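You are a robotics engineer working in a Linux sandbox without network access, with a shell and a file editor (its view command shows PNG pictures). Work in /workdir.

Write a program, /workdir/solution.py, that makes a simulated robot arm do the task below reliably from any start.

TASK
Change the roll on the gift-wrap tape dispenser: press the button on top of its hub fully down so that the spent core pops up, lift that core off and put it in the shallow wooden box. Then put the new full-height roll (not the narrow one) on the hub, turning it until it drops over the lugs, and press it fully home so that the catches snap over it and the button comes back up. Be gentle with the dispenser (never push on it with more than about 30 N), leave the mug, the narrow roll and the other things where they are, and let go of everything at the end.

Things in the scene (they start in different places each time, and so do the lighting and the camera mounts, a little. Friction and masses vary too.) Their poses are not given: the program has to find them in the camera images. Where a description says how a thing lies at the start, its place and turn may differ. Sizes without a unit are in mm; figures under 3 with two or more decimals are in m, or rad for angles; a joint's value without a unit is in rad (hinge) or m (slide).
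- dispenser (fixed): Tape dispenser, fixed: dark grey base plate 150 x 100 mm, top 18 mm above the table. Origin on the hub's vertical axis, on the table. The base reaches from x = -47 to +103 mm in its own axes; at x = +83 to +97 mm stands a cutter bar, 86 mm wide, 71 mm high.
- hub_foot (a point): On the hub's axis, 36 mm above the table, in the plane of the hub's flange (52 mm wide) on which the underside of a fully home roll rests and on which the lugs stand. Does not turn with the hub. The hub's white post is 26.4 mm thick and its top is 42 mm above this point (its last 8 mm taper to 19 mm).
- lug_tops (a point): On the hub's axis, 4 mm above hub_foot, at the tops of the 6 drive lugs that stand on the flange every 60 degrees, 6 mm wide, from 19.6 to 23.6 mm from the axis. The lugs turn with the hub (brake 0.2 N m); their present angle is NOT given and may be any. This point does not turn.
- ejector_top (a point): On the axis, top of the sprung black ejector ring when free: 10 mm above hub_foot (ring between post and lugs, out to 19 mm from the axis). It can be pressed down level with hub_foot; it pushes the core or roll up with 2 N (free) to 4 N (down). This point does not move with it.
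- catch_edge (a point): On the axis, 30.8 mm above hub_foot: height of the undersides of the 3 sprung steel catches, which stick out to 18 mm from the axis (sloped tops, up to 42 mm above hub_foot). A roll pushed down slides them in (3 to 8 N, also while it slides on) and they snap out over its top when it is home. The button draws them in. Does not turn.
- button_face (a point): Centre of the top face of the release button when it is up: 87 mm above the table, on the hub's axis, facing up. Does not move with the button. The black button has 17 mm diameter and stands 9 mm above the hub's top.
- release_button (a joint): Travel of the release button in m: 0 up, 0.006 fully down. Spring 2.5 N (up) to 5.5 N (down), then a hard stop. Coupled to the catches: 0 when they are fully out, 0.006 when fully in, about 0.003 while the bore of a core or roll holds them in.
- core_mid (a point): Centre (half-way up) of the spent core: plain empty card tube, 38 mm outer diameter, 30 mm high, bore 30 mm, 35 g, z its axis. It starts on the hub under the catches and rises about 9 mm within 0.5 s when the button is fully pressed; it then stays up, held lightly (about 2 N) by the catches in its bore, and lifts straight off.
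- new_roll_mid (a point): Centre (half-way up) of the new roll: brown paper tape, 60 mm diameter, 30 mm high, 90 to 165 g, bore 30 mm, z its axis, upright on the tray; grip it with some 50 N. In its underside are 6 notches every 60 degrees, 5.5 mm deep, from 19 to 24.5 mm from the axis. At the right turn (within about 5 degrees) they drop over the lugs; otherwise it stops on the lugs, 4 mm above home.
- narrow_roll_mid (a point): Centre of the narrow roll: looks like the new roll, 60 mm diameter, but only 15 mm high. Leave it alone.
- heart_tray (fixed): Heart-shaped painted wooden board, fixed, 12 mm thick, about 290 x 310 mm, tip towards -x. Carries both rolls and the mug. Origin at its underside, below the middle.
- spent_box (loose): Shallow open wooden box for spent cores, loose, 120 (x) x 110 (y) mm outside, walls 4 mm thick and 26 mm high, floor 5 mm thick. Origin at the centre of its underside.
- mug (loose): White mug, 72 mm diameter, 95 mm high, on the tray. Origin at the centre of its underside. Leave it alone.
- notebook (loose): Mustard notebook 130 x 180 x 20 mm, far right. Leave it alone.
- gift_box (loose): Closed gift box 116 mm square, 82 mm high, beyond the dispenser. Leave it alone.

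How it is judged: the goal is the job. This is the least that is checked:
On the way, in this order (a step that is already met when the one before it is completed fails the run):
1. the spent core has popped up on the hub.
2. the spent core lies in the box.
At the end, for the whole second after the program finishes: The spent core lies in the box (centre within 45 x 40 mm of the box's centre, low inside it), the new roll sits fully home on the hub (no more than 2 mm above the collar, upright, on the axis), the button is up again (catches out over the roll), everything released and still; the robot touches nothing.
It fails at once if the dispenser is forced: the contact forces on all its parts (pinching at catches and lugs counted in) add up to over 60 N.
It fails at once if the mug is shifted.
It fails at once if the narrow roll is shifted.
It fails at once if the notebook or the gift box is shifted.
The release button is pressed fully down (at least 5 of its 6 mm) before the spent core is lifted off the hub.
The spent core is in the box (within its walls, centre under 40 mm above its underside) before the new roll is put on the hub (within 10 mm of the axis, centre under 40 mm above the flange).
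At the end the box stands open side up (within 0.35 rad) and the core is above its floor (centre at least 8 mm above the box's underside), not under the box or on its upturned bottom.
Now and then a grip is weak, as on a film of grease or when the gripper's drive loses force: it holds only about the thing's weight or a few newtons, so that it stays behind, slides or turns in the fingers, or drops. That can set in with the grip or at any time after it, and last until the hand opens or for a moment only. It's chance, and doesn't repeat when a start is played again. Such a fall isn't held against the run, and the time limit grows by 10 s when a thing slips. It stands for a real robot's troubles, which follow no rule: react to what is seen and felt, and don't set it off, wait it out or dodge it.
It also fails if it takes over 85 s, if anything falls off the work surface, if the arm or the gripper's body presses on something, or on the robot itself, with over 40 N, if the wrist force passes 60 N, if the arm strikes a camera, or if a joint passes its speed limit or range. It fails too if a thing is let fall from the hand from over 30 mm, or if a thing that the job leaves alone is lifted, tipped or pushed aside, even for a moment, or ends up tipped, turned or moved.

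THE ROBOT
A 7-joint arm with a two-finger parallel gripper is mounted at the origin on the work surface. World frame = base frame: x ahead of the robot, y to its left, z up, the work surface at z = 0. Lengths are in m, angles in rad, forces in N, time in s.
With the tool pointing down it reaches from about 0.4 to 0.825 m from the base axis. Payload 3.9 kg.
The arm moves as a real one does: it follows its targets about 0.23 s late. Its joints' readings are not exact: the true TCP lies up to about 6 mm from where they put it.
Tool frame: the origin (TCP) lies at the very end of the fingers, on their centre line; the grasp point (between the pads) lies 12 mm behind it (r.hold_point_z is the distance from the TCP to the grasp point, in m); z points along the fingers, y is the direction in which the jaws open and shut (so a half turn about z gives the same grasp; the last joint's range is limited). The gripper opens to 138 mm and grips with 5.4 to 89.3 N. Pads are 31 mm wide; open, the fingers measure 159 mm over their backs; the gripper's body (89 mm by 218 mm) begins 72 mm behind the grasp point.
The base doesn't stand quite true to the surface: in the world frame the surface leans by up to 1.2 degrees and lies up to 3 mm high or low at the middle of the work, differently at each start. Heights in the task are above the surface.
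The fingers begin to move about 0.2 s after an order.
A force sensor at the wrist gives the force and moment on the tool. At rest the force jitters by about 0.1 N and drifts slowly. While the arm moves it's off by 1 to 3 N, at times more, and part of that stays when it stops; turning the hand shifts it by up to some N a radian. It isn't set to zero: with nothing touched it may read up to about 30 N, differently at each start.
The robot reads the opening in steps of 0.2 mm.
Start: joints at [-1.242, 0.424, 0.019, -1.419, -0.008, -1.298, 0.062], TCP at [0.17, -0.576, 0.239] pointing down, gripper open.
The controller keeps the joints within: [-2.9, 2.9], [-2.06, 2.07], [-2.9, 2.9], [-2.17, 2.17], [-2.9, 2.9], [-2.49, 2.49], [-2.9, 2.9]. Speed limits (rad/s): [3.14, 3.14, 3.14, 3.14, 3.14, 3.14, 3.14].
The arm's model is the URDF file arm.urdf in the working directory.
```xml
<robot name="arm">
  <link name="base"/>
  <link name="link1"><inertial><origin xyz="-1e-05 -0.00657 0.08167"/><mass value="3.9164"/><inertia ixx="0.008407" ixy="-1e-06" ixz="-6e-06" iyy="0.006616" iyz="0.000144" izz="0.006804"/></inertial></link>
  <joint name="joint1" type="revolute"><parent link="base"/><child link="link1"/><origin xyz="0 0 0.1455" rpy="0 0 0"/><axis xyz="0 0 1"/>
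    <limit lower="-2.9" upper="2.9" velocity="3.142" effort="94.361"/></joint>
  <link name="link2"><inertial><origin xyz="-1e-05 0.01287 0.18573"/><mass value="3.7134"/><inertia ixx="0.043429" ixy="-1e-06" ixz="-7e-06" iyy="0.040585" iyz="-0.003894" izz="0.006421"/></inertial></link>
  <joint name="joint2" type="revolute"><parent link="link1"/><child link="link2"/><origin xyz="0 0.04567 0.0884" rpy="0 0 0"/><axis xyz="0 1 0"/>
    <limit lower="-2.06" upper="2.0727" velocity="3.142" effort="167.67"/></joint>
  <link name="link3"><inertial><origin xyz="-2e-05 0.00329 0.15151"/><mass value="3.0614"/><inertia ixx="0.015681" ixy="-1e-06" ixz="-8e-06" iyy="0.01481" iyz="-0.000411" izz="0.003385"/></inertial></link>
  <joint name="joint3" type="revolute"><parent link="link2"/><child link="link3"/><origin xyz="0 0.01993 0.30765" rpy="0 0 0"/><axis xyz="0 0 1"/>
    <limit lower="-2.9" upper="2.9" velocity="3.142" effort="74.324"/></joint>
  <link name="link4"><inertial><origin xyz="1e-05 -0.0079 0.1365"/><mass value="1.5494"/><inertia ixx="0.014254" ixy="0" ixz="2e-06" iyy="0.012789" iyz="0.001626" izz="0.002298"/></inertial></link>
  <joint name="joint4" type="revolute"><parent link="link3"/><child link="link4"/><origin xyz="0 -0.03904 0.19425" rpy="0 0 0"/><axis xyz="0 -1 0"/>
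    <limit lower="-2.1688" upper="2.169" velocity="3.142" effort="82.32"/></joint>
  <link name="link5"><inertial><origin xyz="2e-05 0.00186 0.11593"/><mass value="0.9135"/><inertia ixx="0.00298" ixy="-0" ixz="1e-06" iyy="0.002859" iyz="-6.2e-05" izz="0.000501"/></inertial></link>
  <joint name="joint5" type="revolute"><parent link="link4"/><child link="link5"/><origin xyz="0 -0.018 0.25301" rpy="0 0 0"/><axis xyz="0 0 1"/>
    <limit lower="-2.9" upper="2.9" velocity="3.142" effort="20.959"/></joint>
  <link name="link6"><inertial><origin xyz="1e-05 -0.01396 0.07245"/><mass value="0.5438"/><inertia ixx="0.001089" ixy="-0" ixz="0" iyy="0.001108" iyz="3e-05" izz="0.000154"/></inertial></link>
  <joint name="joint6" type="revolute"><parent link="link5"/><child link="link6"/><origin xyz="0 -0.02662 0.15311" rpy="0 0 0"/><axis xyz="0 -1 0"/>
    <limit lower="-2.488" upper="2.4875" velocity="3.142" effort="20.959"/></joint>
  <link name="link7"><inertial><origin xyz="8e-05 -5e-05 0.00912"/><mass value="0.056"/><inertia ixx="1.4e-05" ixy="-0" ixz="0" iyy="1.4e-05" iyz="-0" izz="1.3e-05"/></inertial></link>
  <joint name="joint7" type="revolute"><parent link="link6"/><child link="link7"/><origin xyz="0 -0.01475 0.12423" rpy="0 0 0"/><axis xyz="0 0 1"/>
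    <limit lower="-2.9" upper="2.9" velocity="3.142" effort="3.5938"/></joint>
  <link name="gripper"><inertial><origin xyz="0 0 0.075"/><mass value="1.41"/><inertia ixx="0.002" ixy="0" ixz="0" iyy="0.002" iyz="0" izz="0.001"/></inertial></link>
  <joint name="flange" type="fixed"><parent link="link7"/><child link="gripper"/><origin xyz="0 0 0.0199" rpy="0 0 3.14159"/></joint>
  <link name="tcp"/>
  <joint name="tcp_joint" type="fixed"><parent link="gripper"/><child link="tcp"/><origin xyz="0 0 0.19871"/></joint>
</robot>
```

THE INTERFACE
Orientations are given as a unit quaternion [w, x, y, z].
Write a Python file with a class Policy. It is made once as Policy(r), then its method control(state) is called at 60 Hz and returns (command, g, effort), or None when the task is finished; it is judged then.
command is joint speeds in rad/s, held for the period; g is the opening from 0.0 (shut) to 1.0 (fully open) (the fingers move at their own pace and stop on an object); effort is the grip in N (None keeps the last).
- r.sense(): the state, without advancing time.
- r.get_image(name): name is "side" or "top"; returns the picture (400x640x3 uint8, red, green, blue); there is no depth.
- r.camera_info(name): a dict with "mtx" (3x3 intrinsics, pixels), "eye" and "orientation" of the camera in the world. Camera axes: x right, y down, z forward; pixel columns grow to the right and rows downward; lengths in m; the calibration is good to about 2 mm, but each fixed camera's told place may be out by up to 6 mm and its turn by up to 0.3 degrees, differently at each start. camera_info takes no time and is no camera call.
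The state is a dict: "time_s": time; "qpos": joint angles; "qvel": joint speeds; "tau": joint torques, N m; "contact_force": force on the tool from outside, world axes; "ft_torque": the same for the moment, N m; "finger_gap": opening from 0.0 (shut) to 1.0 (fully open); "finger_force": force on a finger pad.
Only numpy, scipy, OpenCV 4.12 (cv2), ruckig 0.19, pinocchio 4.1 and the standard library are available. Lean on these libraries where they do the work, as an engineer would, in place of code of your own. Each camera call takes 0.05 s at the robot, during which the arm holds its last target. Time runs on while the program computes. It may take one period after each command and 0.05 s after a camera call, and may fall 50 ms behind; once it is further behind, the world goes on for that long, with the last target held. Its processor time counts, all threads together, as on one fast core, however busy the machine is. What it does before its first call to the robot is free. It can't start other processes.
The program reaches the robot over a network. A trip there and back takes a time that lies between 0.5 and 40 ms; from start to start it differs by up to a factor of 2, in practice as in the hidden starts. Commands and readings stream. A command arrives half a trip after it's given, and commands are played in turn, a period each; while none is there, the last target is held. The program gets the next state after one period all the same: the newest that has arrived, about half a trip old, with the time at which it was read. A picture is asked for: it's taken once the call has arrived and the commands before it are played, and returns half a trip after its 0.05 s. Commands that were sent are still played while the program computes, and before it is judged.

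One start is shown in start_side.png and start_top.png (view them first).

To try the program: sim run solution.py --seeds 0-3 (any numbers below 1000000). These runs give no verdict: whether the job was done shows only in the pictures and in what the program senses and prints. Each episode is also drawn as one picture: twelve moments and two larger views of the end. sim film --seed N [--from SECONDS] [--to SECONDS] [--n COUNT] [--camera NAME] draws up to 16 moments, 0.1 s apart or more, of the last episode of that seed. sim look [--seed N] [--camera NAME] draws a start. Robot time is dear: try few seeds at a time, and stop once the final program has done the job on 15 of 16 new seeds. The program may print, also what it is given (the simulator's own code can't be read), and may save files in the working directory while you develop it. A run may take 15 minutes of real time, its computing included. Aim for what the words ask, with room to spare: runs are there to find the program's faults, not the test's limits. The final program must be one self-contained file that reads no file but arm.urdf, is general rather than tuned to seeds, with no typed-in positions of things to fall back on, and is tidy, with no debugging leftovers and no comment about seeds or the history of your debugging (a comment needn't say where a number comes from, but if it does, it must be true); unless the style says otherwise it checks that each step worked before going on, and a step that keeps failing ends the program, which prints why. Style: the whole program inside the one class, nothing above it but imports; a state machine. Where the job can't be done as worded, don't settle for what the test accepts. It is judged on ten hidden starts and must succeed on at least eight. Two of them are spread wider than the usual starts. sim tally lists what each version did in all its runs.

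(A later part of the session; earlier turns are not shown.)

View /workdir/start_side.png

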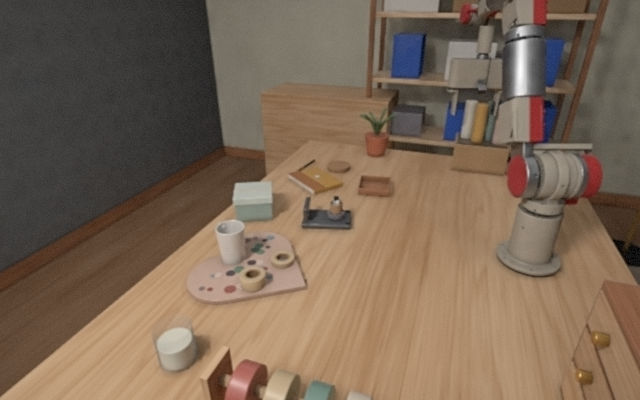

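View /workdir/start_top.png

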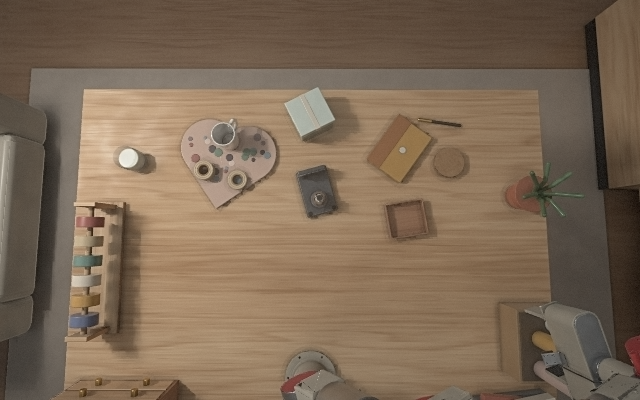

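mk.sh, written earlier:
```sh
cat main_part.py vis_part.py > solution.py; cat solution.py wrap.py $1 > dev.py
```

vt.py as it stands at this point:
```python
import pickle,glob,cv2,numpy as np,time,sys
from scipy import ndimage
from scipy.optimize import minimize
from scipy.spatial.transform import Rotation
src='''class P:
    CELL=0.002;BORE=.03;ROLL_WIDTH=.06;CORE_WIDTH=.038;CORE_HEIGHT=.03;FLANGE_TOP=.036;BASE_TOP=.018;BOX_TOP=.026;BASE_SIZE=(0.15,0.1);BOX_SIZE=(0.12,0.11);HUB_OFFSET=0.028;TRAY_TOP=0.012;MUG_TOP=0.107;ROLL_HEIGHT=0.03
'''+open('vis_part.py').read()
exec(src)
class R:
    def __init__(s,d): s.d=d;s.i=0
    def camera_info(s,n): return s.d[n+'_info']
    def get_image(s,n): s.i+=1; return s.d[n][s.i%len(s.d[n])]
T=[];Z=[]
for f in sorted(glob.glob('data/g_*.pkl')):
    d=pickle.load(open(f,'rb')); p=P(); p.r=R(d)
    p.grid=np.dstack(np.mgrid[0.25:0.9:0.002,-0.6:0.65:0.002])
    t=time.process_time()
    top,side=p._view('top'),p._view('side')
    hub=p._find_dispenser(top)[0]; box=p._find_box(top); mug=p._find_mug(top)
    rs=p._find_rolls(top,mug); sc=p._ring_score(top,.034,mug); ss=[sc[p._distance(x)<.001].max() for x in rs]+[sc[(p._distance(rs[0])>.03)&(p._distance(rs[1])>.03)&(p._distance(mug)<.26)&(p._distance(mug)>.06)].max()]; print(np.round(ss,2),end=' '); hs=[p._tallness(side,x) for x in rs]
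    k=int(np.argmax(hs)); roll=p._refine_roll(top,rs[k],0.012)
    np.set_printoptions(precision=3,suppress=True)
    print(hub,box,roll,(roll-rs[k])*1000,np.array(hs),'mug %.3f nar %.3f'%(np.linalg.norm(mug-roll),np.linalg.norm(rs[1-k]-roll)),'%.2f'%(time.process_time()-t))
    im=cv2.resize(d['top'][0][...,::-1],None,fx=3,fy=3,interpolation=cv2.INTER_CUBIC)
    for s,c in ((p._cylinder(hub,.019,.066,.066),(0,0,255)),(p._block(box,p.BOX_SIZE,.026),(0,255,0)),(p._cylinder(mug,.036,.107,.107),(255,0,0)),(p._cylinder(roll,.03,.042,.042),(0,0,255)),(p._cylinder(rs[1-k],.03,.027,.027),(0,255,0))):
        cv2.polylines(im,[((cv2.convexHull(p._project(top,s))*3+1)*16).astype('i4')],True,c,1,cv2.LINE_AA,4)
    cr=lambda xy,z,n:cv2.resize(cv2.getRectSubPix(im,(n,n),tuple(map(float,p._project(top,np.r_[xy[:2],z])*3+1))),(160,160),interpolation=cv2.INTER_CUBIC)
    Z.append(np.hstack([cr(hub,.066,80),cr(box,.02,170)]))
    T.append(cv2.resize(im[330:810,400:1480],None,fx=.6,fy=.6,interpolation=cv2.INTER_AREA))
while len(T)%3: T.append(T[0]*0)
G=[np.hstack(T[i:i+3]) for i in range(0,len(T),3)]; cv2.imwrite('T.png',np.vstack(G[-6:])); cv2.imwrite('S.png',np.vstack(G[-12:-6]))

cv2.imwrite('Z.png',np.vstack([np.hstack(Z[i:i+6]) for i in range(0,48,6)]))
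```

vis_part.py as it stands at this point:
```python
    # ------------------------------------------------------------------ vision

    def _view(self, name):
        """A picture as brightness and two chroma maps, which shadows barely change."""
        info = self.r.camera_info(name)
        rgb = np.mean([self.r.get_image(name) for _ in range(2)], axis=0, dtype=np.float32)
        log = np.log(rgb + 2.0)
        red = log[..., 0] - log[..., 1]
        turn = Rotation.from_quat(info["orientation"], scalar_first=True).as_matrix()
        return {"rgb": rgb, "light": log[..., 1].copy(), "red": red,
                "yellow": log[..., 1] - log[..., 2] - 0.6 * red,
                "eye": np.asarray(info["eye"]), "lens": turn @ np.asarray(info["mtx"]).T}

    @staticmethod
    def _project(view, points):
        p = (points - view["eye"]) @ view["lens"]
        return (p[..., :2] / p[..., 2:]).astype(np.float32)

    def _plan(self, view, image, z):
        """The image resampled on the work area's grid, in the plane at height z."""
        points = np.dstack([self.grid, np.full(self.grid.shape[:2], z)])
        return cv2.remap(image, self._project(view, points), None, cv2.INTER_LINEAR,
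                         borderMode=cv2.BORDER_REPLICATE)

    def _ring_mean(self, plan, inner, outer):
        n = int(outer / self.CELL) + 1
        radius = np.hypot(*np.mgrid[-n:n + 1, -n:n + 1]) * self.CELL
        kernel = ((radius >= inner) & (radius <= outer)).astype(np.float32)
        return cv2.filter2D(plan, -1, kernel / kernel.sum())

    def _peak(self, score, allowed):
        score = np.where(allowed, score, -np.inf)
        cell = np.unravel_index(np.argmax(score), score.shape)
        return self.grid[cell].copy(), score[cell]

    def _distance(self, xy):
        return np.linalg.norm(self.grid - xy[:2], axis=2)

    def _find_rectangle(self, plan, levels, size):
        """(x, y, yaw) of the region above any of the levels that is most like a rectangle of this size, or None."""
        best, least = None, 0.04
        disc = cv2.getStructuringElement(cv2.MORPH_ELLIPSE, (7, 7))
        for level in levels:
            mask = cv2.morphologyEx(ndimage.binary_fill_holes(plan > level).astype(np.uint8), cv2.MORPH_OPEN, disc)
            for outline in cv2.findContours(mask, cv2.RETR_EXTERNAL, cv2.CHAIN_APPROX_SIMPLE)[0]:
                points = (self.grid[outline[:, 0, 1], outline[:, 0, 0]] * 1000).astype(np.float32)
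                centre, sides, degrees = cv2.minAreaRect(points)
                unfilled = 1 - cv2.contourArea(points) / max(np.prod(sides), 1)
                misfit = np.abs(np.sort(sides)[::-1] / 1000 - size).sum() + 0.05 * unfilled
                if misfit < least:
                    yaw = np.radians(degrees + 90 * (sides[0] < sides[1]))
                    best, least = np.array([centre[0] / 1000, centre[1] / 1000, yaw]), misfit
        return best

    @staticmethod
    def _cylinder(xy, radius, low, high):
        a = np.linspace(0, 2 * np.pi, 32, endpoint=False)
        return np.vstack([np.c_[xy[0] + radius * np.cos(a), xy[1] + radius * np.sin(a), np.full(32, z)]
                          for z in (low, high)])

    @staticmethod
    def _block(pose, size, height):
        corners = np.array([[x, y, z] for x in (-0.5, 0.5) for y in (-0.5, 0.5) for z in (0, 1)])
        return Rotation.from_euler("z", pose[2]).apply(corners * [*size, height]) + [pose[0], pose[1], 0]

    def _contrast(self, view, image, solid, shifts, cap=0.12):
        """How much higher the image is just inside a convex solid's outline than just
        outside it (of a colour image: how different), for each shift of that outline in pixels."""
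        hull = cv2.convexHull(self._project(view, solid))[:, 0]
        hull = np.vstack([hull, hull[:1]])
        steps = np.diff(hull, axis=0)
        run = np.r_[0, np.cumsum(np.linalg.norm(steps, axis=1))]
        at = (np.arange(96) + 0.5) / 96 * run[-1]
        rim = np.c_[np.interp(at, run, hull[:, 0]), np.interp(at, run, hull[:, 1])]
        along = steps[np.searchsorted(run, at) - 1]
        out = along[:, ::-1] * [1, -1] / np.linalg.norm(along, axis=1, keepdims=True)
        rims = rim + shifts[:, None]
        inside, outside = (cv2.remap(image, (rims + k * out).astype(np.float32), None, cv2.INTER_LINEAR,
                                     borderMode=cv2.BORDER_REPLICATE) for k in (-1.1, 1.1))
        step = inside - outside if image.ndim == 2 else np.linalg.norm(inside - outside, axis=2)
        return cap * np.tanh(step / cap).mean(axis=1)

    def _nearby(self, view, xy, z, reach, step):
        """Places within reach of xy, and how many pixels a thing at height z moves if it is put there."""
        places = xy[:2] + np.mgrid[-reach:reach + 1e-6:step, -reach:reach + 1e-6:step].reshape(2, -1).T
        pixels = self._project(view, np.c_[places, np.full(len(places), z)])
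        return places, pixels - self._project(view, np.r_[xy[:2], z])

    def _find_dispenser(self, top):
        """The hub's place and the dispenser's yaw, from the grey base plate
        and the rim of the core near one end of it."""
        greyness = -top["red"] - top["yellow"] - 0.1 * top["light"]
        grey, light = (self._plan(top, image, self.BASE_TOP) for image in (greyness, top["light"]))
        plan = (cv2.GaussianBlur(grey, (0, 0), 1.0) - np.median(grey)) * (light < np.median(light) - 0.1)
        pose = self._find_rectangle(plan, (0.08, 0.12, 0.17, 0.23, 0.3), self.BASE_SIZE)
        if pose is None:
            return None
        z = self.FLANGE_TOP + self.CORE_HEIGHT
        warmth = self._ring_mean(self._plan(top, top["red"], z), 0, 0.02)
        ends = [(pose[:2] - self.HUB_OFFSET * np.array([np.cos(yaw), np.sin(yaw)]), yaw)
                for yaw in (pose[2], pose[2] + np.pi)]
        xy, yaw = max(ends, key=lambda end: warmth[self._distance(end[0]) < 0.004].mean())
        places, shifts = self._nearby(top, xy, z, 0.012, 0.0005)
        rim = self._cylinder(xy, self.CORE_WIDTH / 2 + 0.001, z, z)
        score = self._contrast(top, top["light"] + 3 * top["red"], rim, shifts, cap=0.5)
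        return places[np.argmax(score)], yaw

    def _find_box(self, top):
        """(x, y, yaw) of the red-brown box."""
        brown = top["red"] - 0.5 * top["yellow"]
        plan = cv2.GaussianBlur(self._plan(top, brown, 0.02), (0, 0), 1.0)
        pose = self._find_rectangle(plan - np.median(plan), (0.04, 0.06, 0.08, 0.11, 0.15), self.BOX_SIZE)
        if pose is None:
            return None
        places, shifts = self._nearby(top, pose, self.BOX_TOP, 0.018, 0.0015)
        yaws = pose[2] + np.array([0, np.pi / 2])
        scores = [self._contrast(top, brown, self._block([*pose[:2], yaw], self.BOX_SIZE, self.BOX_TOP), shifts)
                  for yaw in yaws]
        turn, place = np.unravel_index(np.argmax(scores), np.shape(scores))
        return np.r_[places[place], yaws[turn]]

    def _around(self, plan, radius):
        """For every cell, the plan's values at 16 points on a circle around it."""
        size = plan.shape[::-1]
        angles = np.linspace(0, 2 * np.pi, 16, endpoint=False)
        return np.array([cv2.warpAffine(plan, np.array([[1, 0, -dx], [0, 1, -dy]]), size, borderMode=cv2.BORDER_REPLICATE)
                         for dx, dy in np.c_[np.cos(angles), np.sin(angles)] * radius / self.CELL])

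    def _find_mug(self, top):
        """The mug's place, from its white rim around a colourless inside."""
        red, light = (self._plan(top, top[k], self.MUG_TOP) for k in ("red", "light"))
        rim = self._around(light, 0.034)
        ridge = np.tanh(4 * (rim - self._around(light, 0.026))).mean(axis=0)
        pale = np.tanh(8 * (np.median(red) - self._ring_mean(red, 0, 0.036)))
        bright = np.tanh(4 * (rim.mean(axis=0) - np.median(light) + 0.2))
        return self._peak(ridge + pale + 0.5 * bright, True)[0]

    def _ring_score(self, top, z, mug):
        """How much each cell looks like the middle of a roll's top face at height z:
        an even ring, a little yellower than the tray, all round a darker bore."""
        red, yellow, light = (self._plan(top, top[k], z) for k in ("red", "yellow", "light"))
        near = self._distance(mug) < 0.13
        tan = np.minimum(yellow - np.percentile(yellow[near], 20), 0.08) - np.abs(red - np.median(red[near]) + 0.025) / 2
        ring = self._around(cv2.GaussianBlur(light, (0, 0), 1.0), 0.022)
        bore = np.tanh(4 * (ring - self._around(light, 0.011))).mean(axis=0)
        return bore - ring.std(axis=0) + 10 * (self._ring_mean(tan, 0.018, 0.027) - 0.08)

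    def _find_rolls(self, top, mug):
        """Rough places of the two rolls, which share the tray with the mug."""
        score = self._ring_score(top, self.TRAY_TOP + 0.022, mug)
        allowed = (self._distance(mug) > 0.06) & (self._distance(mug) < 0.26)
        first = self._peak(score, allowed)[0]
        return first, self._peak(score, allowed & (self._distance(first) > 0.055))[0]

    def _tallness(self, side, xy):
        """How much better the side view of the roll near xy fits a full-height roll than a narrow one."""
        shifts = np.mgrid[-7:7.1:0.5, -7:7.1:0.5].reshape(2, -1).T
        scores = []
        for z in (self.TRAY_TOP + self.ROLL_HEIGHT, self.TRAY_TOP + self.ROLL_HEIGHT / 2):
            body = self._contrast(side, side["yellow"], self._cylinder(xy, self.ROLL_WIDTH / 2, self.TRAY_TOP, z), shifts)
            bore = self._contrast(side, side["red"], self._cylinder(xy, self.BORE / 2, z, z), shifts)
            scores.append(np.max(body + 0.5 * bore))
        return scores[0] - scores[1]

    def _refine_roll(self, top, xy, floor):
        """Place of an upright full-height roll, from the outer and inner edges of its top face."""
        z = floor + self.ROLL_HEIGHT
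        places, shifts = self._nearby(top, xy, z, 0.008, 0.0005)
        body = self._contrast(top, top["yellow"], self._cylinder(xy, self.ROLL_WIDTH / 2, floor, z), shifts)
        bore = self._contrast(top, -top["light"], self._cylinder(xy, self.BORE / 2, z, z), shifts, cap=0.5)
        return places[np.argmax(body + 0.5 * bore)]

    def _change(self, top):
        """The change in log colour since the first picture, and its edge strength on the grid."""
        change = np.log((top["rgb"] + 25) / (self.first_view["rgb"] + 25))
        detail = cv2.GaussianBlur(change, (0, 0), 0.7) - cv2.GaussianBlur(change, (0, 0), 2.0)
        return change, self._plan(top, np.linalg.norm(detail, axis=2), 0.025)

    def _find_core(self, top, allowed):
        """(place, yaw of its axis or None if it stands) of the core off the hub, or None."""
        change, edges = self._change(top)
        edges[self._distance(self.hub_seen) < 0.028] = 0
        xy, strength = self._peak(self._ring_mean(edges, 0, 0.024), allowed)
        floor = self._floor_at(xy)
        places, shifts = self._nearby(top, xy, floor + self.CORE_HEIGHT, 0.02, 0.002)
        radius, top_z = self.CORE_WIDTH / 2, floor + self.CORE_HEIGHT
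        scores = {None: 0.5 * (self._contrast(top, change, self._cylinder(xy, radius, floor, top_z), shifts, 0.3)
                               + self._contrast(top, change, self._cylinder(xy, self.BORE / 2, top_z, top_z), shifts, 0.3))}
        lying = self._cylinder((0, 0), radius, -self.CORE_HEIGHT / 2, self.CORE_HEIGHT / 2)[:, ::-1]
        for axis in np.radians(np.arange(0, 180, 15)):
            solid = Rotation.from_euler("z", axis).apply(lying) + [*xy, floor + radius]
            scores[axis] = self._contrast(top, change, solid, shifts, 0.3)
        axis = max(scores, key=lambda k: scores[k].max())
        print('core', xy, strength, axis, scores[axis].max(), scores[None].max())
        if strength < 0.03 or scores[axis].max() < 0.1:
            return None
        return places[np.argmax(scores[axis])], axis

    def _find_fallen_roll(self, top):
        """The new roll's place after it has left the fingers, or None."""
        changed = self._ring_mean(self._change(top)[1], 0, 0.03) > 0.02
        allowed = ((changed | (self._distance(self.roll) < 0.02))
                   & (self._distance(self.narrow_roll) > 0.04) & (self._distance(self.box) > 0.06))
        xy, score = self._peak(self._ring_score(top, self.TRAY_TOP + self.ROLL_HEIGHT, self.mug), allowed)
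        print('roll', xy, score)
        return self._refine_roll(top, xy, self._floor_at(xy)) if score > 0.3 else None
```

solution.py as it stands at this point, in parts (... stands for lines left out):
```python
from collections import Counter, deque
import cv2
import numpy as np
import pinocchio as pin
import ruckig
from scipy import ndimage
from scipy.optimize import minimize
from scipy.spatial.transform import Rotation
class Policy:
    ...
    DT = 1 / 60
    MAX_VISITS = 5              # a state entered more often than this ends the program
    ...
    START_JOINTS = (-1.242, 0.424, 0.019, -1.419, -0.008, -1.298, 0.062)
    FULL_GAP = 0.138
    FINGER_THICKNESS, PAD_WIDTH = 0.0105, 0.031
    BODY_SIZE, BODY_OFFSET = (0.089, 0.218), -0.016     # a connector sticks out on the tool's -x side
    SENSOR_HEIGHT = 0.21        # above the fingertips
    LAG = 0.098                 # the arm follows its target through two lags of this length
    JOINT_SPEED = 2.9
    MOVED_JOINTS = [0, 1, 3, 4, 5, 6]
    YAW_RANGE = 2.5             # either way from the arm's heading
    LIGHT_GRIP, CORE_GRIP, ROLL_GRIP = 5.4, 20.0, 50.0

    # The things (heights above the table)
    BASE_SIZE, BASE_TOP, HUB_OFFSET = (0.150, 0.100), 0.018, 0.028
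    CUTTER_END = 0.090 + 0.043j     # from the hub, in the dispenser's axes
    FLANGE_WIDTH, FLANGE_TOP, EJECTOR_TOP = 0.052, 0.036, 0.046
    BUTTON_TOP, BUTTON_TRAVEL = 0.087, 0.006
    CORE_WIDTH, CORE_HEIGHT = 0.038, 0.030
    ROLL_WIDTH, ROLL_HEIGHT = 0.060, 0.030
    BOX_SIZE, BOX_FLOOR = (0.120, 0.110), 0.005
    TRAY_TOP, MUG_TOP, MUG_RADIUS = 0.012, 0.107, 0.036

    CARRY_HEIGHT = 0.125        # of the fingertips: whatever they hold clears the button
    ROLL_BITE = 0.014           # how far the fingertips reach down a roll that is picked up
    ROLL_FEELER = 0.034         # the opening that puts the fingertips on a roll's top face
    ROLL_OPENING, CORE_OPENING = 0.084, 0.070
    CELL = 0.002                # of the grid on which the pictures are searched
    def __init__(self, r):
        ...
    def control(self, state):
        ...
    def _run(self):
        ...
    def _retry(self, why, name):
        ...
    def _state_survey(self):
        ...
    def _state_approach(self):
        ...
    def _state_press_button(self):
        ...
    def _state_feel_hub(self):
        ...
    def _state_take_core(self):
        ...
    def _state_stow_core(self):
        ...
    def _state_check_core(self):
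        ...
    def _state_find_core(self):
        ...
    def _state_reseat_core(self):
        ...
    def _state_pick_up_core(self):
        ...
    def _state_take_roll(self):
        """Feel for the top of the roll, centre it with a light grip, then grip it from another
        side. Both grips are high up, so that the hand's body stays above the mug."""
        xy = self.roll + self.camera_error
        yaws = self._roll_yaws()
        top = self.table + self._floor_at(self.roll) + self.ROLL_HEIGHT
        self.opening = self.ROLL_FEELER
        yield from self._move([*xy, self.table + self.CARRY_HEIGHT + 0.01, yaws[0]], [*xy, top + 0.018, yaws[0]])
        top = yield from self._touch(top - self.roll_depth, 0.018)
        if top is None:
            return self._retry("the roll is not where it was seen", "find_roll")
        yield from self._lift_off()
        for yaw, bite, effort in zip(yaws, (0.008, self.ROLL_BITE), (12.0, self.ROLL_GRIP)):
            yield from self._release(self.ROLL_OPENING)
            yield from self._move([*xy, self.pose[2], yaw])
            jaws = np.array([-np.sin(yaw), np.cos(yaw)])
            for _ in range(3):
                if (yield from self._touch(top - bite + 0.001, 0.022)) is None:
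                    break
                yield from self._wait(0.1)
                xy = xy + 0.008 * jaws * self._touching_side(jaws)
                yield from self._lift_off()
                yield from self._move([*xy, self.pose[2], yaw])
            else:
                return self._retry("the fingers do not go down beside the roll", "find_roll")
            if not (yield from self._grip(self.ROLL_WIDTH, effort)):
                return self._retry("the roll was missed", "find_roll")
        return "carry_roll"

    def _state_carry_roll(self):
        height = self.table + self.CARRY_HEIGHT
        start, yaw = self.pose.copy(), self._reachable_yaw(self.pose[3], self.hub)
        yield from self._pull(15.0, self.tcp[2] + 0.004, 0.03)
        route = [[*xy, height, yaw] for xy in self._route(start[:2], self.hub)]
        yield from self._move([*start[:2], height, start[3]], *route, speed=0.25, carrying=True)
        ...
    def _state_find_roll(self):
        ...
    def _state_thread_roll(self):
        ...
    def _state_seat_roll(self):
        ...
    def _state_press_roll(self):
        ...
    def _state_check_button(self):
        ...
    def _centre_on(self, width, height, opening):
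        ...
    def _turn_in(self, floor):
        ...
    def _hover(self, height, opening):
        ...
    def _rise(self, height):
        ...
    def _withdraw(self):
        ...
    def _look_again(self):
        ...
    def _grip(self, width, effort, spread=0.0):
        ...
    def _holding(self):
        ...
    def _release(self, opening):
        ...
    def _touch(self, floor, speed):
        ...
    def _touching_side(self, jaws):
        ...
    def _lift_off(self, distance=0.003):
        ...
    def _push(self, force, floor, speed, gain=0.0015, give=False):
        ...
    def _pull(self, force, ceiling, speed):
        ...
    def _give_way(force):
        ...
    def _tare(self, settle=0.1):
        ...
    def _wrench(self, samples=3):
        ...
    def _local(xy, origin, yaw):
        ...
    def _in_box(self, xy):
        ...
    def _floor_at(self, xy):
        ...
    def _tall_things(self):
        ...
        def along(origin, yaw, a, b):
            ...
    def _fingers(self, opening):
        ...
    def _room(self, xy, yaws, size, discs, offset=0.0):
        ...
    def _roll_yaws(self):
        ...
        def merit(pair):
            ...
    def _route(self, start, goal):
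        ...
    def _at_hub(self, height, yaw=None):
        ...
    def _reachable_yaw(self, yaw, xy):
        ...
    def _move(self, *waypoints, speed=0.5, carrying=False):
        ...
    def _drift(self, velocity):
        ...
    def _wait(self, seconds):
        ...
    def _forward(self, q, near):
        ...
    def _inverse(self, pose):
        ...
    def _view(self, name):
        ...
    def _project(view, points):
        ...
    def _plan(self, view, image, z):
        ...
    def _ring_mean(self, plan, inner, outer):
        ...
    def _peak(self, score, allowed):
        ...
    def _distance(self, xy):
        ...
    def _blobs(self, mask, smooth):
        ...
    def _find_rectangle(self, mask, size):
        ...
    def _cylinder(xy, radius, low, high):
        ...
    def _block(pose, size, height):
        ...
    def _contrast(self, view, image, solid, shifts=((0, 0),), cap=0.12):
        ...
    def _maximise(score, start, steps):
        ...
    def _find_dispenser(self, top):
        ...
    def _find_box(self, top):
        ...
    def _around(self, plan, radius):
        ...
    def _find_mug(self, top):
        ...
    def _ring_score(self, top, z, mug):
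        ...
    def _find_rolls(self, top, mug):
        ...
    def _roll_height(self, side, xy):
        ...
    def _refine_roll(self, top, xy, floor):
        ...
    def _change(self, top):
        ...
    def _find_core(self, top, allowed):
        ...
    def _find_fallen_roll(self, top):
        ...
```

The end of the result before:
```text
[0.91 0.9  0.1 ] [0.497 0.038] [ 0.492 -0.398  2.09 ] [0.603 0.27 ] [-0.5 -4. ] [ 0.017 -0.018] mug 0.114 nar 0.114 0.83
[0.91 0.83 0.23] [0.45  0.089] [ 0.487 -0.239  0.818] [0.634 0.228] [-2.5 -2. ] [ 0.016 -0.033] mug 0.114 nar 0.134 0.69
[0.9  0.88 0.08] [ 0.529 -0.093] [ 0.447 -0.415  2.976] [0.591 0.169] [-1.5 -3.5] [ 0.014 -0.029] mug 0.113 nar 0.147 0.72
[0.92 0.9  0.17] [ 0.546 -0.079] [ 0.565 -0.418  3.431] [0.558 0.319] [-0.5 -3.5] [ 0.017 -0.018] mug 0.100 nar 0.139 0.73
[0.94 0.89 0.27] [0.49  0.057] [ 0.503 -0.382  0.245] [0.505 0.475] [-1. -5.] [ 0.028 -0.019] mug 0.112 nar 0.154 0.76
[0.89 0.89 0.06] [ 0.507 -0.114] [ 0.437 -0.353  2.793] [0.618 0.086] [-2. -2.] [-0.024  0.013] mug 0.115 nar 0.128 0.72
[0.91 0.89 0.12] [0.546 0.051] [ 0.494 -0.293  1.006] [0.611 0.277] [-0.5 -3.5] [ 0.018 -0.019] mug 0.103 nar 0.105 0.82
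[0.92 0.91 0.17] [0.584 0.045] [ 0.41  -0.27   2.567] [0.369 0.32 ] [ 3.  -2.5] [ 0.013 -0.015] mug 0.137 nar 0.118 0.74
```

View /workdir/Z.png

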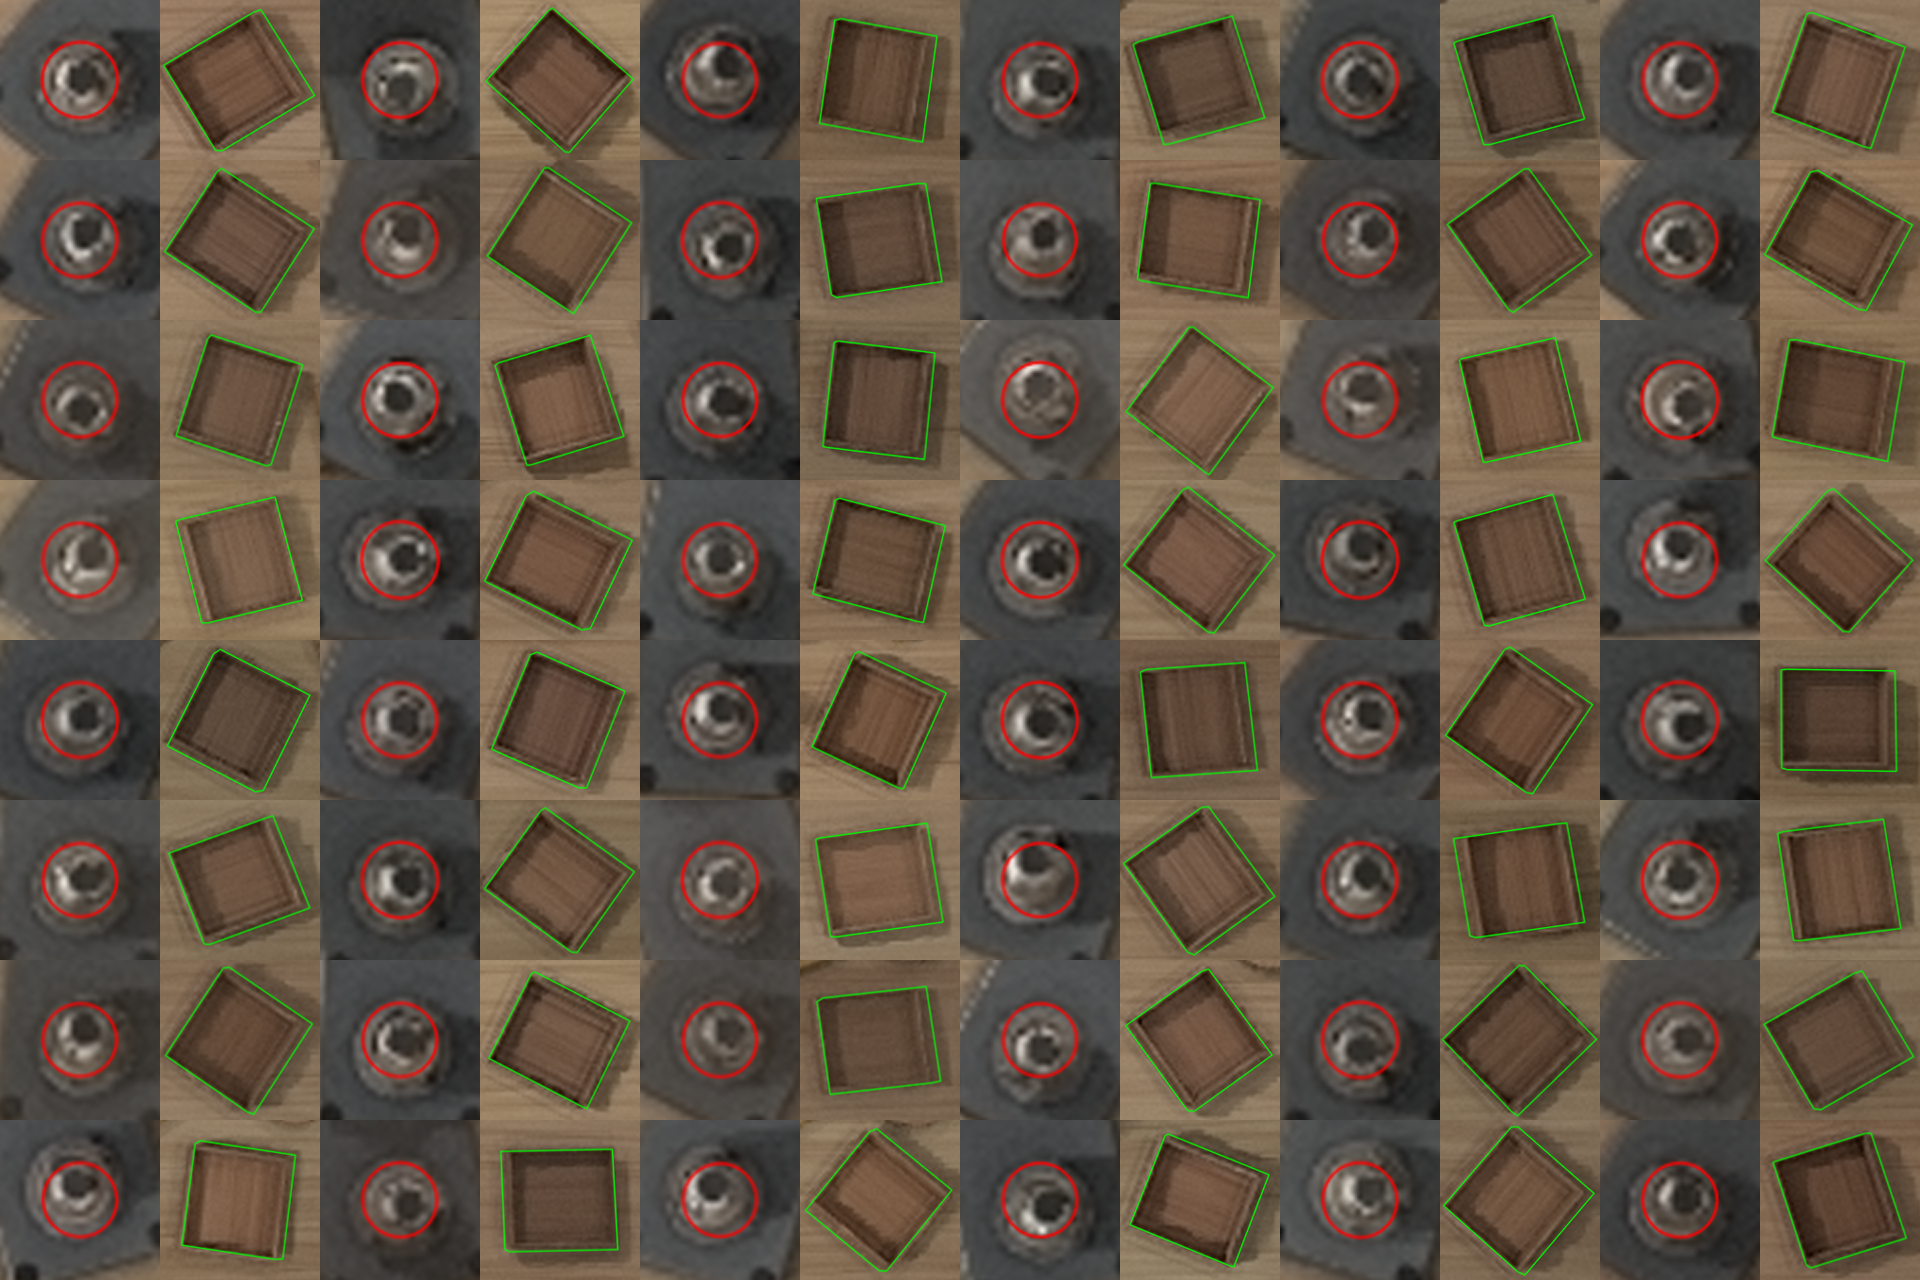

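```bash
cd /workdir; python3 - <<'E'
s=open('vis_part.py').read()
s=s.replace('''        score = self._contrast(top, top["light"] + 3 * top["red"], rim, shifts, cap=0.5)
''','''        button = self._cylinder(xy, self.BUTTON_WIDTH / 2, self.BUTTON_TOP - 0.009, self.BUTTON_TOP)
        score = (self._contrast(top, top["light"] + 3 * top["red"], rim, shifts, cap=0.5)
                 + self._contrast(top, -top["light"], button, shifts, cap=0.5))
''').replace("and the rim of the core near one end of it.","and the core and button near one end of it.")
open('vis_part.py','w').write(s)
s=open('main_part.py').read()
s=s.replace("BUTTON_TOP, BUTTON_TRAVEL = 0.087, 0.006","BUTTON_WIDTH, BUTTON_TOP, BUTTON_TRAVEL = 0.017, 0.087, 0.006")
open('main_part.py','w').write(s)
E
sed -i 's/CELL=0.002;/CELL=0.002;BUTTON_WIDTH=.017;BUTTON_TOP=.087;/' vt.py; OMP_NUM_THREADS=1 python3 vt.py | head -8 
cat > inj.py <<'E'
    def inject(s, out):
        if not hasattr(s, 'hub_seen'): return out
        if not hasattr(s, 'done_'):
            s.done_ = {}; k = int(abs(s.hub_seen[0]) * 2000) ; s.far = {'stow_core': [.01, .03, .09, .16][k % 4], 'carry_roll': [.035, .07, .11, .16][(k // 4) % 4]}
        t = s.state['time_s']; d = np.linalg.norm(s.tcp[:2] - s.hub)
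        if s.cur in s.far and s.cur not in s.done_ and (d > s.far[s.cur] if s.cur == 'stow_core' else d < s.far[s.cur] + .04):
            s.done_[s.cur] = t; print('INJECT', s.cur, s.far[s.cur], '%.1f' % t)
        if s.cur in s.done_ and t < s.done_[s.cur] + 0.3:
            return out[0], (s.opening + 0.016) / s.FULL_GAP, out[2]
        return out
E
sh mk.sh inj.py; sim run dev.py --seeds 7-10
```

```text
[0.91 0.9  0.1 ] [0.496 0.037] [ 0.492 -0.398  2.09 ] [0.603 0.27 ] [-0.5 -4. ] [ 0.017 -0.018] mug 0.114 nar 0.114 0.81
[0.91 0.83 0.23] [0.446 0.088] [ 0.487 -0.239  0.818] [0.634 0.228] [-2.5 -2. ] [ 0.016 -0.033] mug 0.114 nar 0.134 0.75
[0.9  0.88 0.08] [ 0.535 -0.094] [ 0.447 -0.415  2.976] [0.591 0.169] [-1.5 -3.5] [ 0.014 -0.029] mug 0.113 nar 0.147 0.77
[0.92 0.9  0.17] [ 0.544 -0.083] [ 0.565 -0.418  3.431] [0.558 0.319] [-0.5 -3.5] [ 0.017 -0.018] mug 0.100 nar 0.139 0.78
[0.94 0.89 0.27] [0.489 0.056] [ 0.503 -0.382  0.245] [0.505 0.475] [-1. -5.] [ 0.028 -0.019] mug 0.112 nar 0.154 0.77
[0.89 0.89 0.06] [ 0.508 -0.116] [ 0.437 -0.353  2.793] [0.618 0.086] [-2. -2.] [-0.024  0.013] mug 0.115 nar 0.128 0.78
[0.91 0.89 0.12] [0.548 0.048] [ 0.494 -0.293  1.006] [0.611 0.277] [-0.5 -3.5] [ 0.018 -0.019] mug 0.103 nar 0.105 0.68
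[0.92 0.91 0.17] [0.586 0.041] [ 0.41  -0.27   2.567] [0.369 0.32 ] [ 3.  -2.5] [ 0.013 -0.015] mug 0.137 nar 0.118 0.76
seed 7: ran (70.88 s, 1.33 s of it while the program computed)
  peaks (forces smoothed over 0.04 s; joint_speed as a share of its limit): {'wrist_N': 10.06, 'joint_speed': 0.55}
  printed:
    14.4 s: the core slid out of the fingers; next: find_core
    core [ 0.568 -0.044] 0.026885435 1.8325957145940461 0.079431504 0.068254575
    24.8 s: the core slid out of the fingers; next: find_core
    core [ 0.568 -0.046] 0.02626568 0.5235987755982988 0.08177309 0.06960705
    INJECT stow_core 0.16 36.0
    36.8 s: the core slid out of the fingers; next: find_core
    core [ 0.542 -0.168] 0.15059263 None 0.25721118 0.25721118
    core [ 0.498 -0.296] 0.20611624 None 0.26143217 0.26143217
    INJECT carry_roll 0.07 61.1
    64.6 s: the roll slid out of the fingers; next: find_roll
    roll [0.278 0.06 ] 0.05997467
    67.6 s: no upright roll is seen; next: find_roll
    roll [0.276 0.058] 0.05455056
    67.6 s: no upright roll is seen; next: find_roll
    roll [0.276 0.06 ] -0.04576236
    67.6 s: no upright roll is seen; next: find_roll
    roll [0.264 0.056] -0.003440559
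    67.6 s: no upright roll is seen; next: find_roll
    roll [0.266 0.056] -0.01577738
    67.6 s: no upright roll is seen; next: find_roll
    Giving up: 'find_roll' keeps failing (no upright roll is seen).
    547_047 survey@0.0 approach@0.6 press_button@2.9 feel_hub@5.6 take_core@11.8 find_core@14.4 reseat_core@16.8 take_core@22.1 find_core@24.8 reseat_core@27.2 take_core@32.4 stow_core@35.1 find_core@36.8 pick_up_core@38.8 stow_core@44.5 check_core@49.5 take_roll@51.3 carry_roll@58.9 thread_roll@61.7 find_roll@64.6 find_roll@67.6 find_roll@67.6 find_roll@67.6 find_roll@67.6 cam err [0.9 2.4] table -1.4
seed 8: stopped at 95.01 s: out of time (95.01 s, 0.72 s of it while the program computed)
  peaks (forces smoothed over 0.04 s; joint_speed as a share of its limit): {'wrist_N': 21.86, 'joint_speed': 0.55}
  printed:
    INJECT stow_core 0.09 14.5
    15.5 s: the core slid out of the fingers; next: find_core
    core [ 0.418 -0.196] 0.13771662 None 0.23910326 0.23910326
    core [ 0.396 -0.342] 0.22450471 None 0.25370455 0.25370455
    INJECT carry_roll 0.11 38.7
    39.5 s: the roll slid out of the fingers; next: find_roll
    roll [0.448 0.132] 0.30790356
    button -0.0027215452373731963
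    67.4 s: the catches are not out; next: press_roll
    74.3 s: the grip on the roll went weak; next: seat_roll
    75.8 s: the grip on the roll went weak; next: seat_roll
    461_001 survey@0.0 approach@0.5 press_button@2.7 feel_hub@5.4 take_core@11.3 stow_core@13.9 find_core@15.5 pick_up_core@17.9 stow_core@23.4 check_core@28.4 take_roll@30.1 carry_roll@37.1 find_roll@39.5 take_roll@41.9 carry_roll@52.3 thread_roll@54.3 seat_roll@57.2 check_button@64.9 press_roll@67.4 seat_roll@72.0 seat_roll@74.3 seat_roll@75.8 check_button@83.2 cam err [-2.3  1.5] table -2.8
    button -0.002753447213950738
    85.8 s: the catches are not out; next: press_roll
seed 9: ran (58.07 s, 0.89 s of it while the program computed)
  peaks (forces smoothed over 0.04 s; joint_speed as a share of its limit): {'wrist_N': 11.8, 'joint_speed': 0.55}
  printed:
    15.1 s: the core slid out of the fingers; next: find_core
    core [0.508 0.098] 0.032495663 1.5707963267948966 0.10697729 0.10244363
    22.4 s: the fallen core was missed; next: find_core
    core [0.506 0.098] 0.07851257 2.356194490192345 0.17446083 0.16625503
    30.6 s: the fallen core was missed; next: find_core
    core [0.506 0.098] 0.0828649 1.0471975511965976 0.18884401 0.17764932
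    38.5 s: the fallen core was missed; next: find_core
    core [0.518 0.098] 0.13427845 2.356194490192345 0.22571026 0.22569048
    46.8 s: the fallen core was missed; next: find_core
    core [0.5   0.094] 0.33598894 None 0.2806391 0.2806391
    55.1 s: the fallen core was missed; next: find_core
    Giving up: 'find_core' keeps failing (the fallen core was missed).
    656_064 survey@0.0 approach@0.6 press_button@2.6 feel_hub@5.9 take_core@12.3 find_core@15.1 pick_up_core@17.4 find_core@22.4 pick_up_core@25.7 find_core@30.6 pick_up_core@33.7 find_core@38.5 pick_up_core@41.6 find_core@46.8 pick_up_core@50.0 cam err [-8.1 -1.8] table -5.8
seed 10: ran (70.68 s, 0.71 s of it while the program computed)
  peaks (forces smoothed over 0.04 s; joint_speed as a share of its limit): {'wrist_N': 18.17, 'joint_speed': 0.55}
  printed:
    INJECT stow_core 0.01 14.3
    15.2 s: the core slid out of the fingers; next: find_core
    core [ 0.476 -0.182] 0.1472655 None 0.23013641 0.23013641
    core [ 0.42  -0.292] 0.12659344 None 0.23205566 0.23205566
    INJECT carry_roll 0.035 39.5
    43.0 s: the roll slid out of the fingers; next: find_roll
    roll [ 0.53  -0.094] 0.86610705
    button -0.0025057214216582524
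    61.5 s: the catches are not out; next: press_roll
    button 0.00012008377394995273
    536_078 survey@0.0 approach@0.6 press_button@2.6 feel_hub@5.3 take_core@11.2 stow_core@14.0 find_core@15.2 pick_up_core@17.5 stow_core@23.1 check_core@27.7 take_roll@29.7 carry_roll@36.3 thread_roll@39.9 find_roll@43.0 press_roll@47.6 seat_roll@52.3 check_button@59.0 press_roll@61.5 check_button@66.4 cam err [-0.7  0.6] table -2.2
seed 7 drawn, picture: /workdir/pics/film_62_7.png
seed 8 drawn, picture: /workdir/pics/film_62_8.png
seed 9 drawn, picture: /workdir/pics/film_62_9.png
seed 10 drawn, picture: /workdir/pics/film_62_10.png
4 run
```

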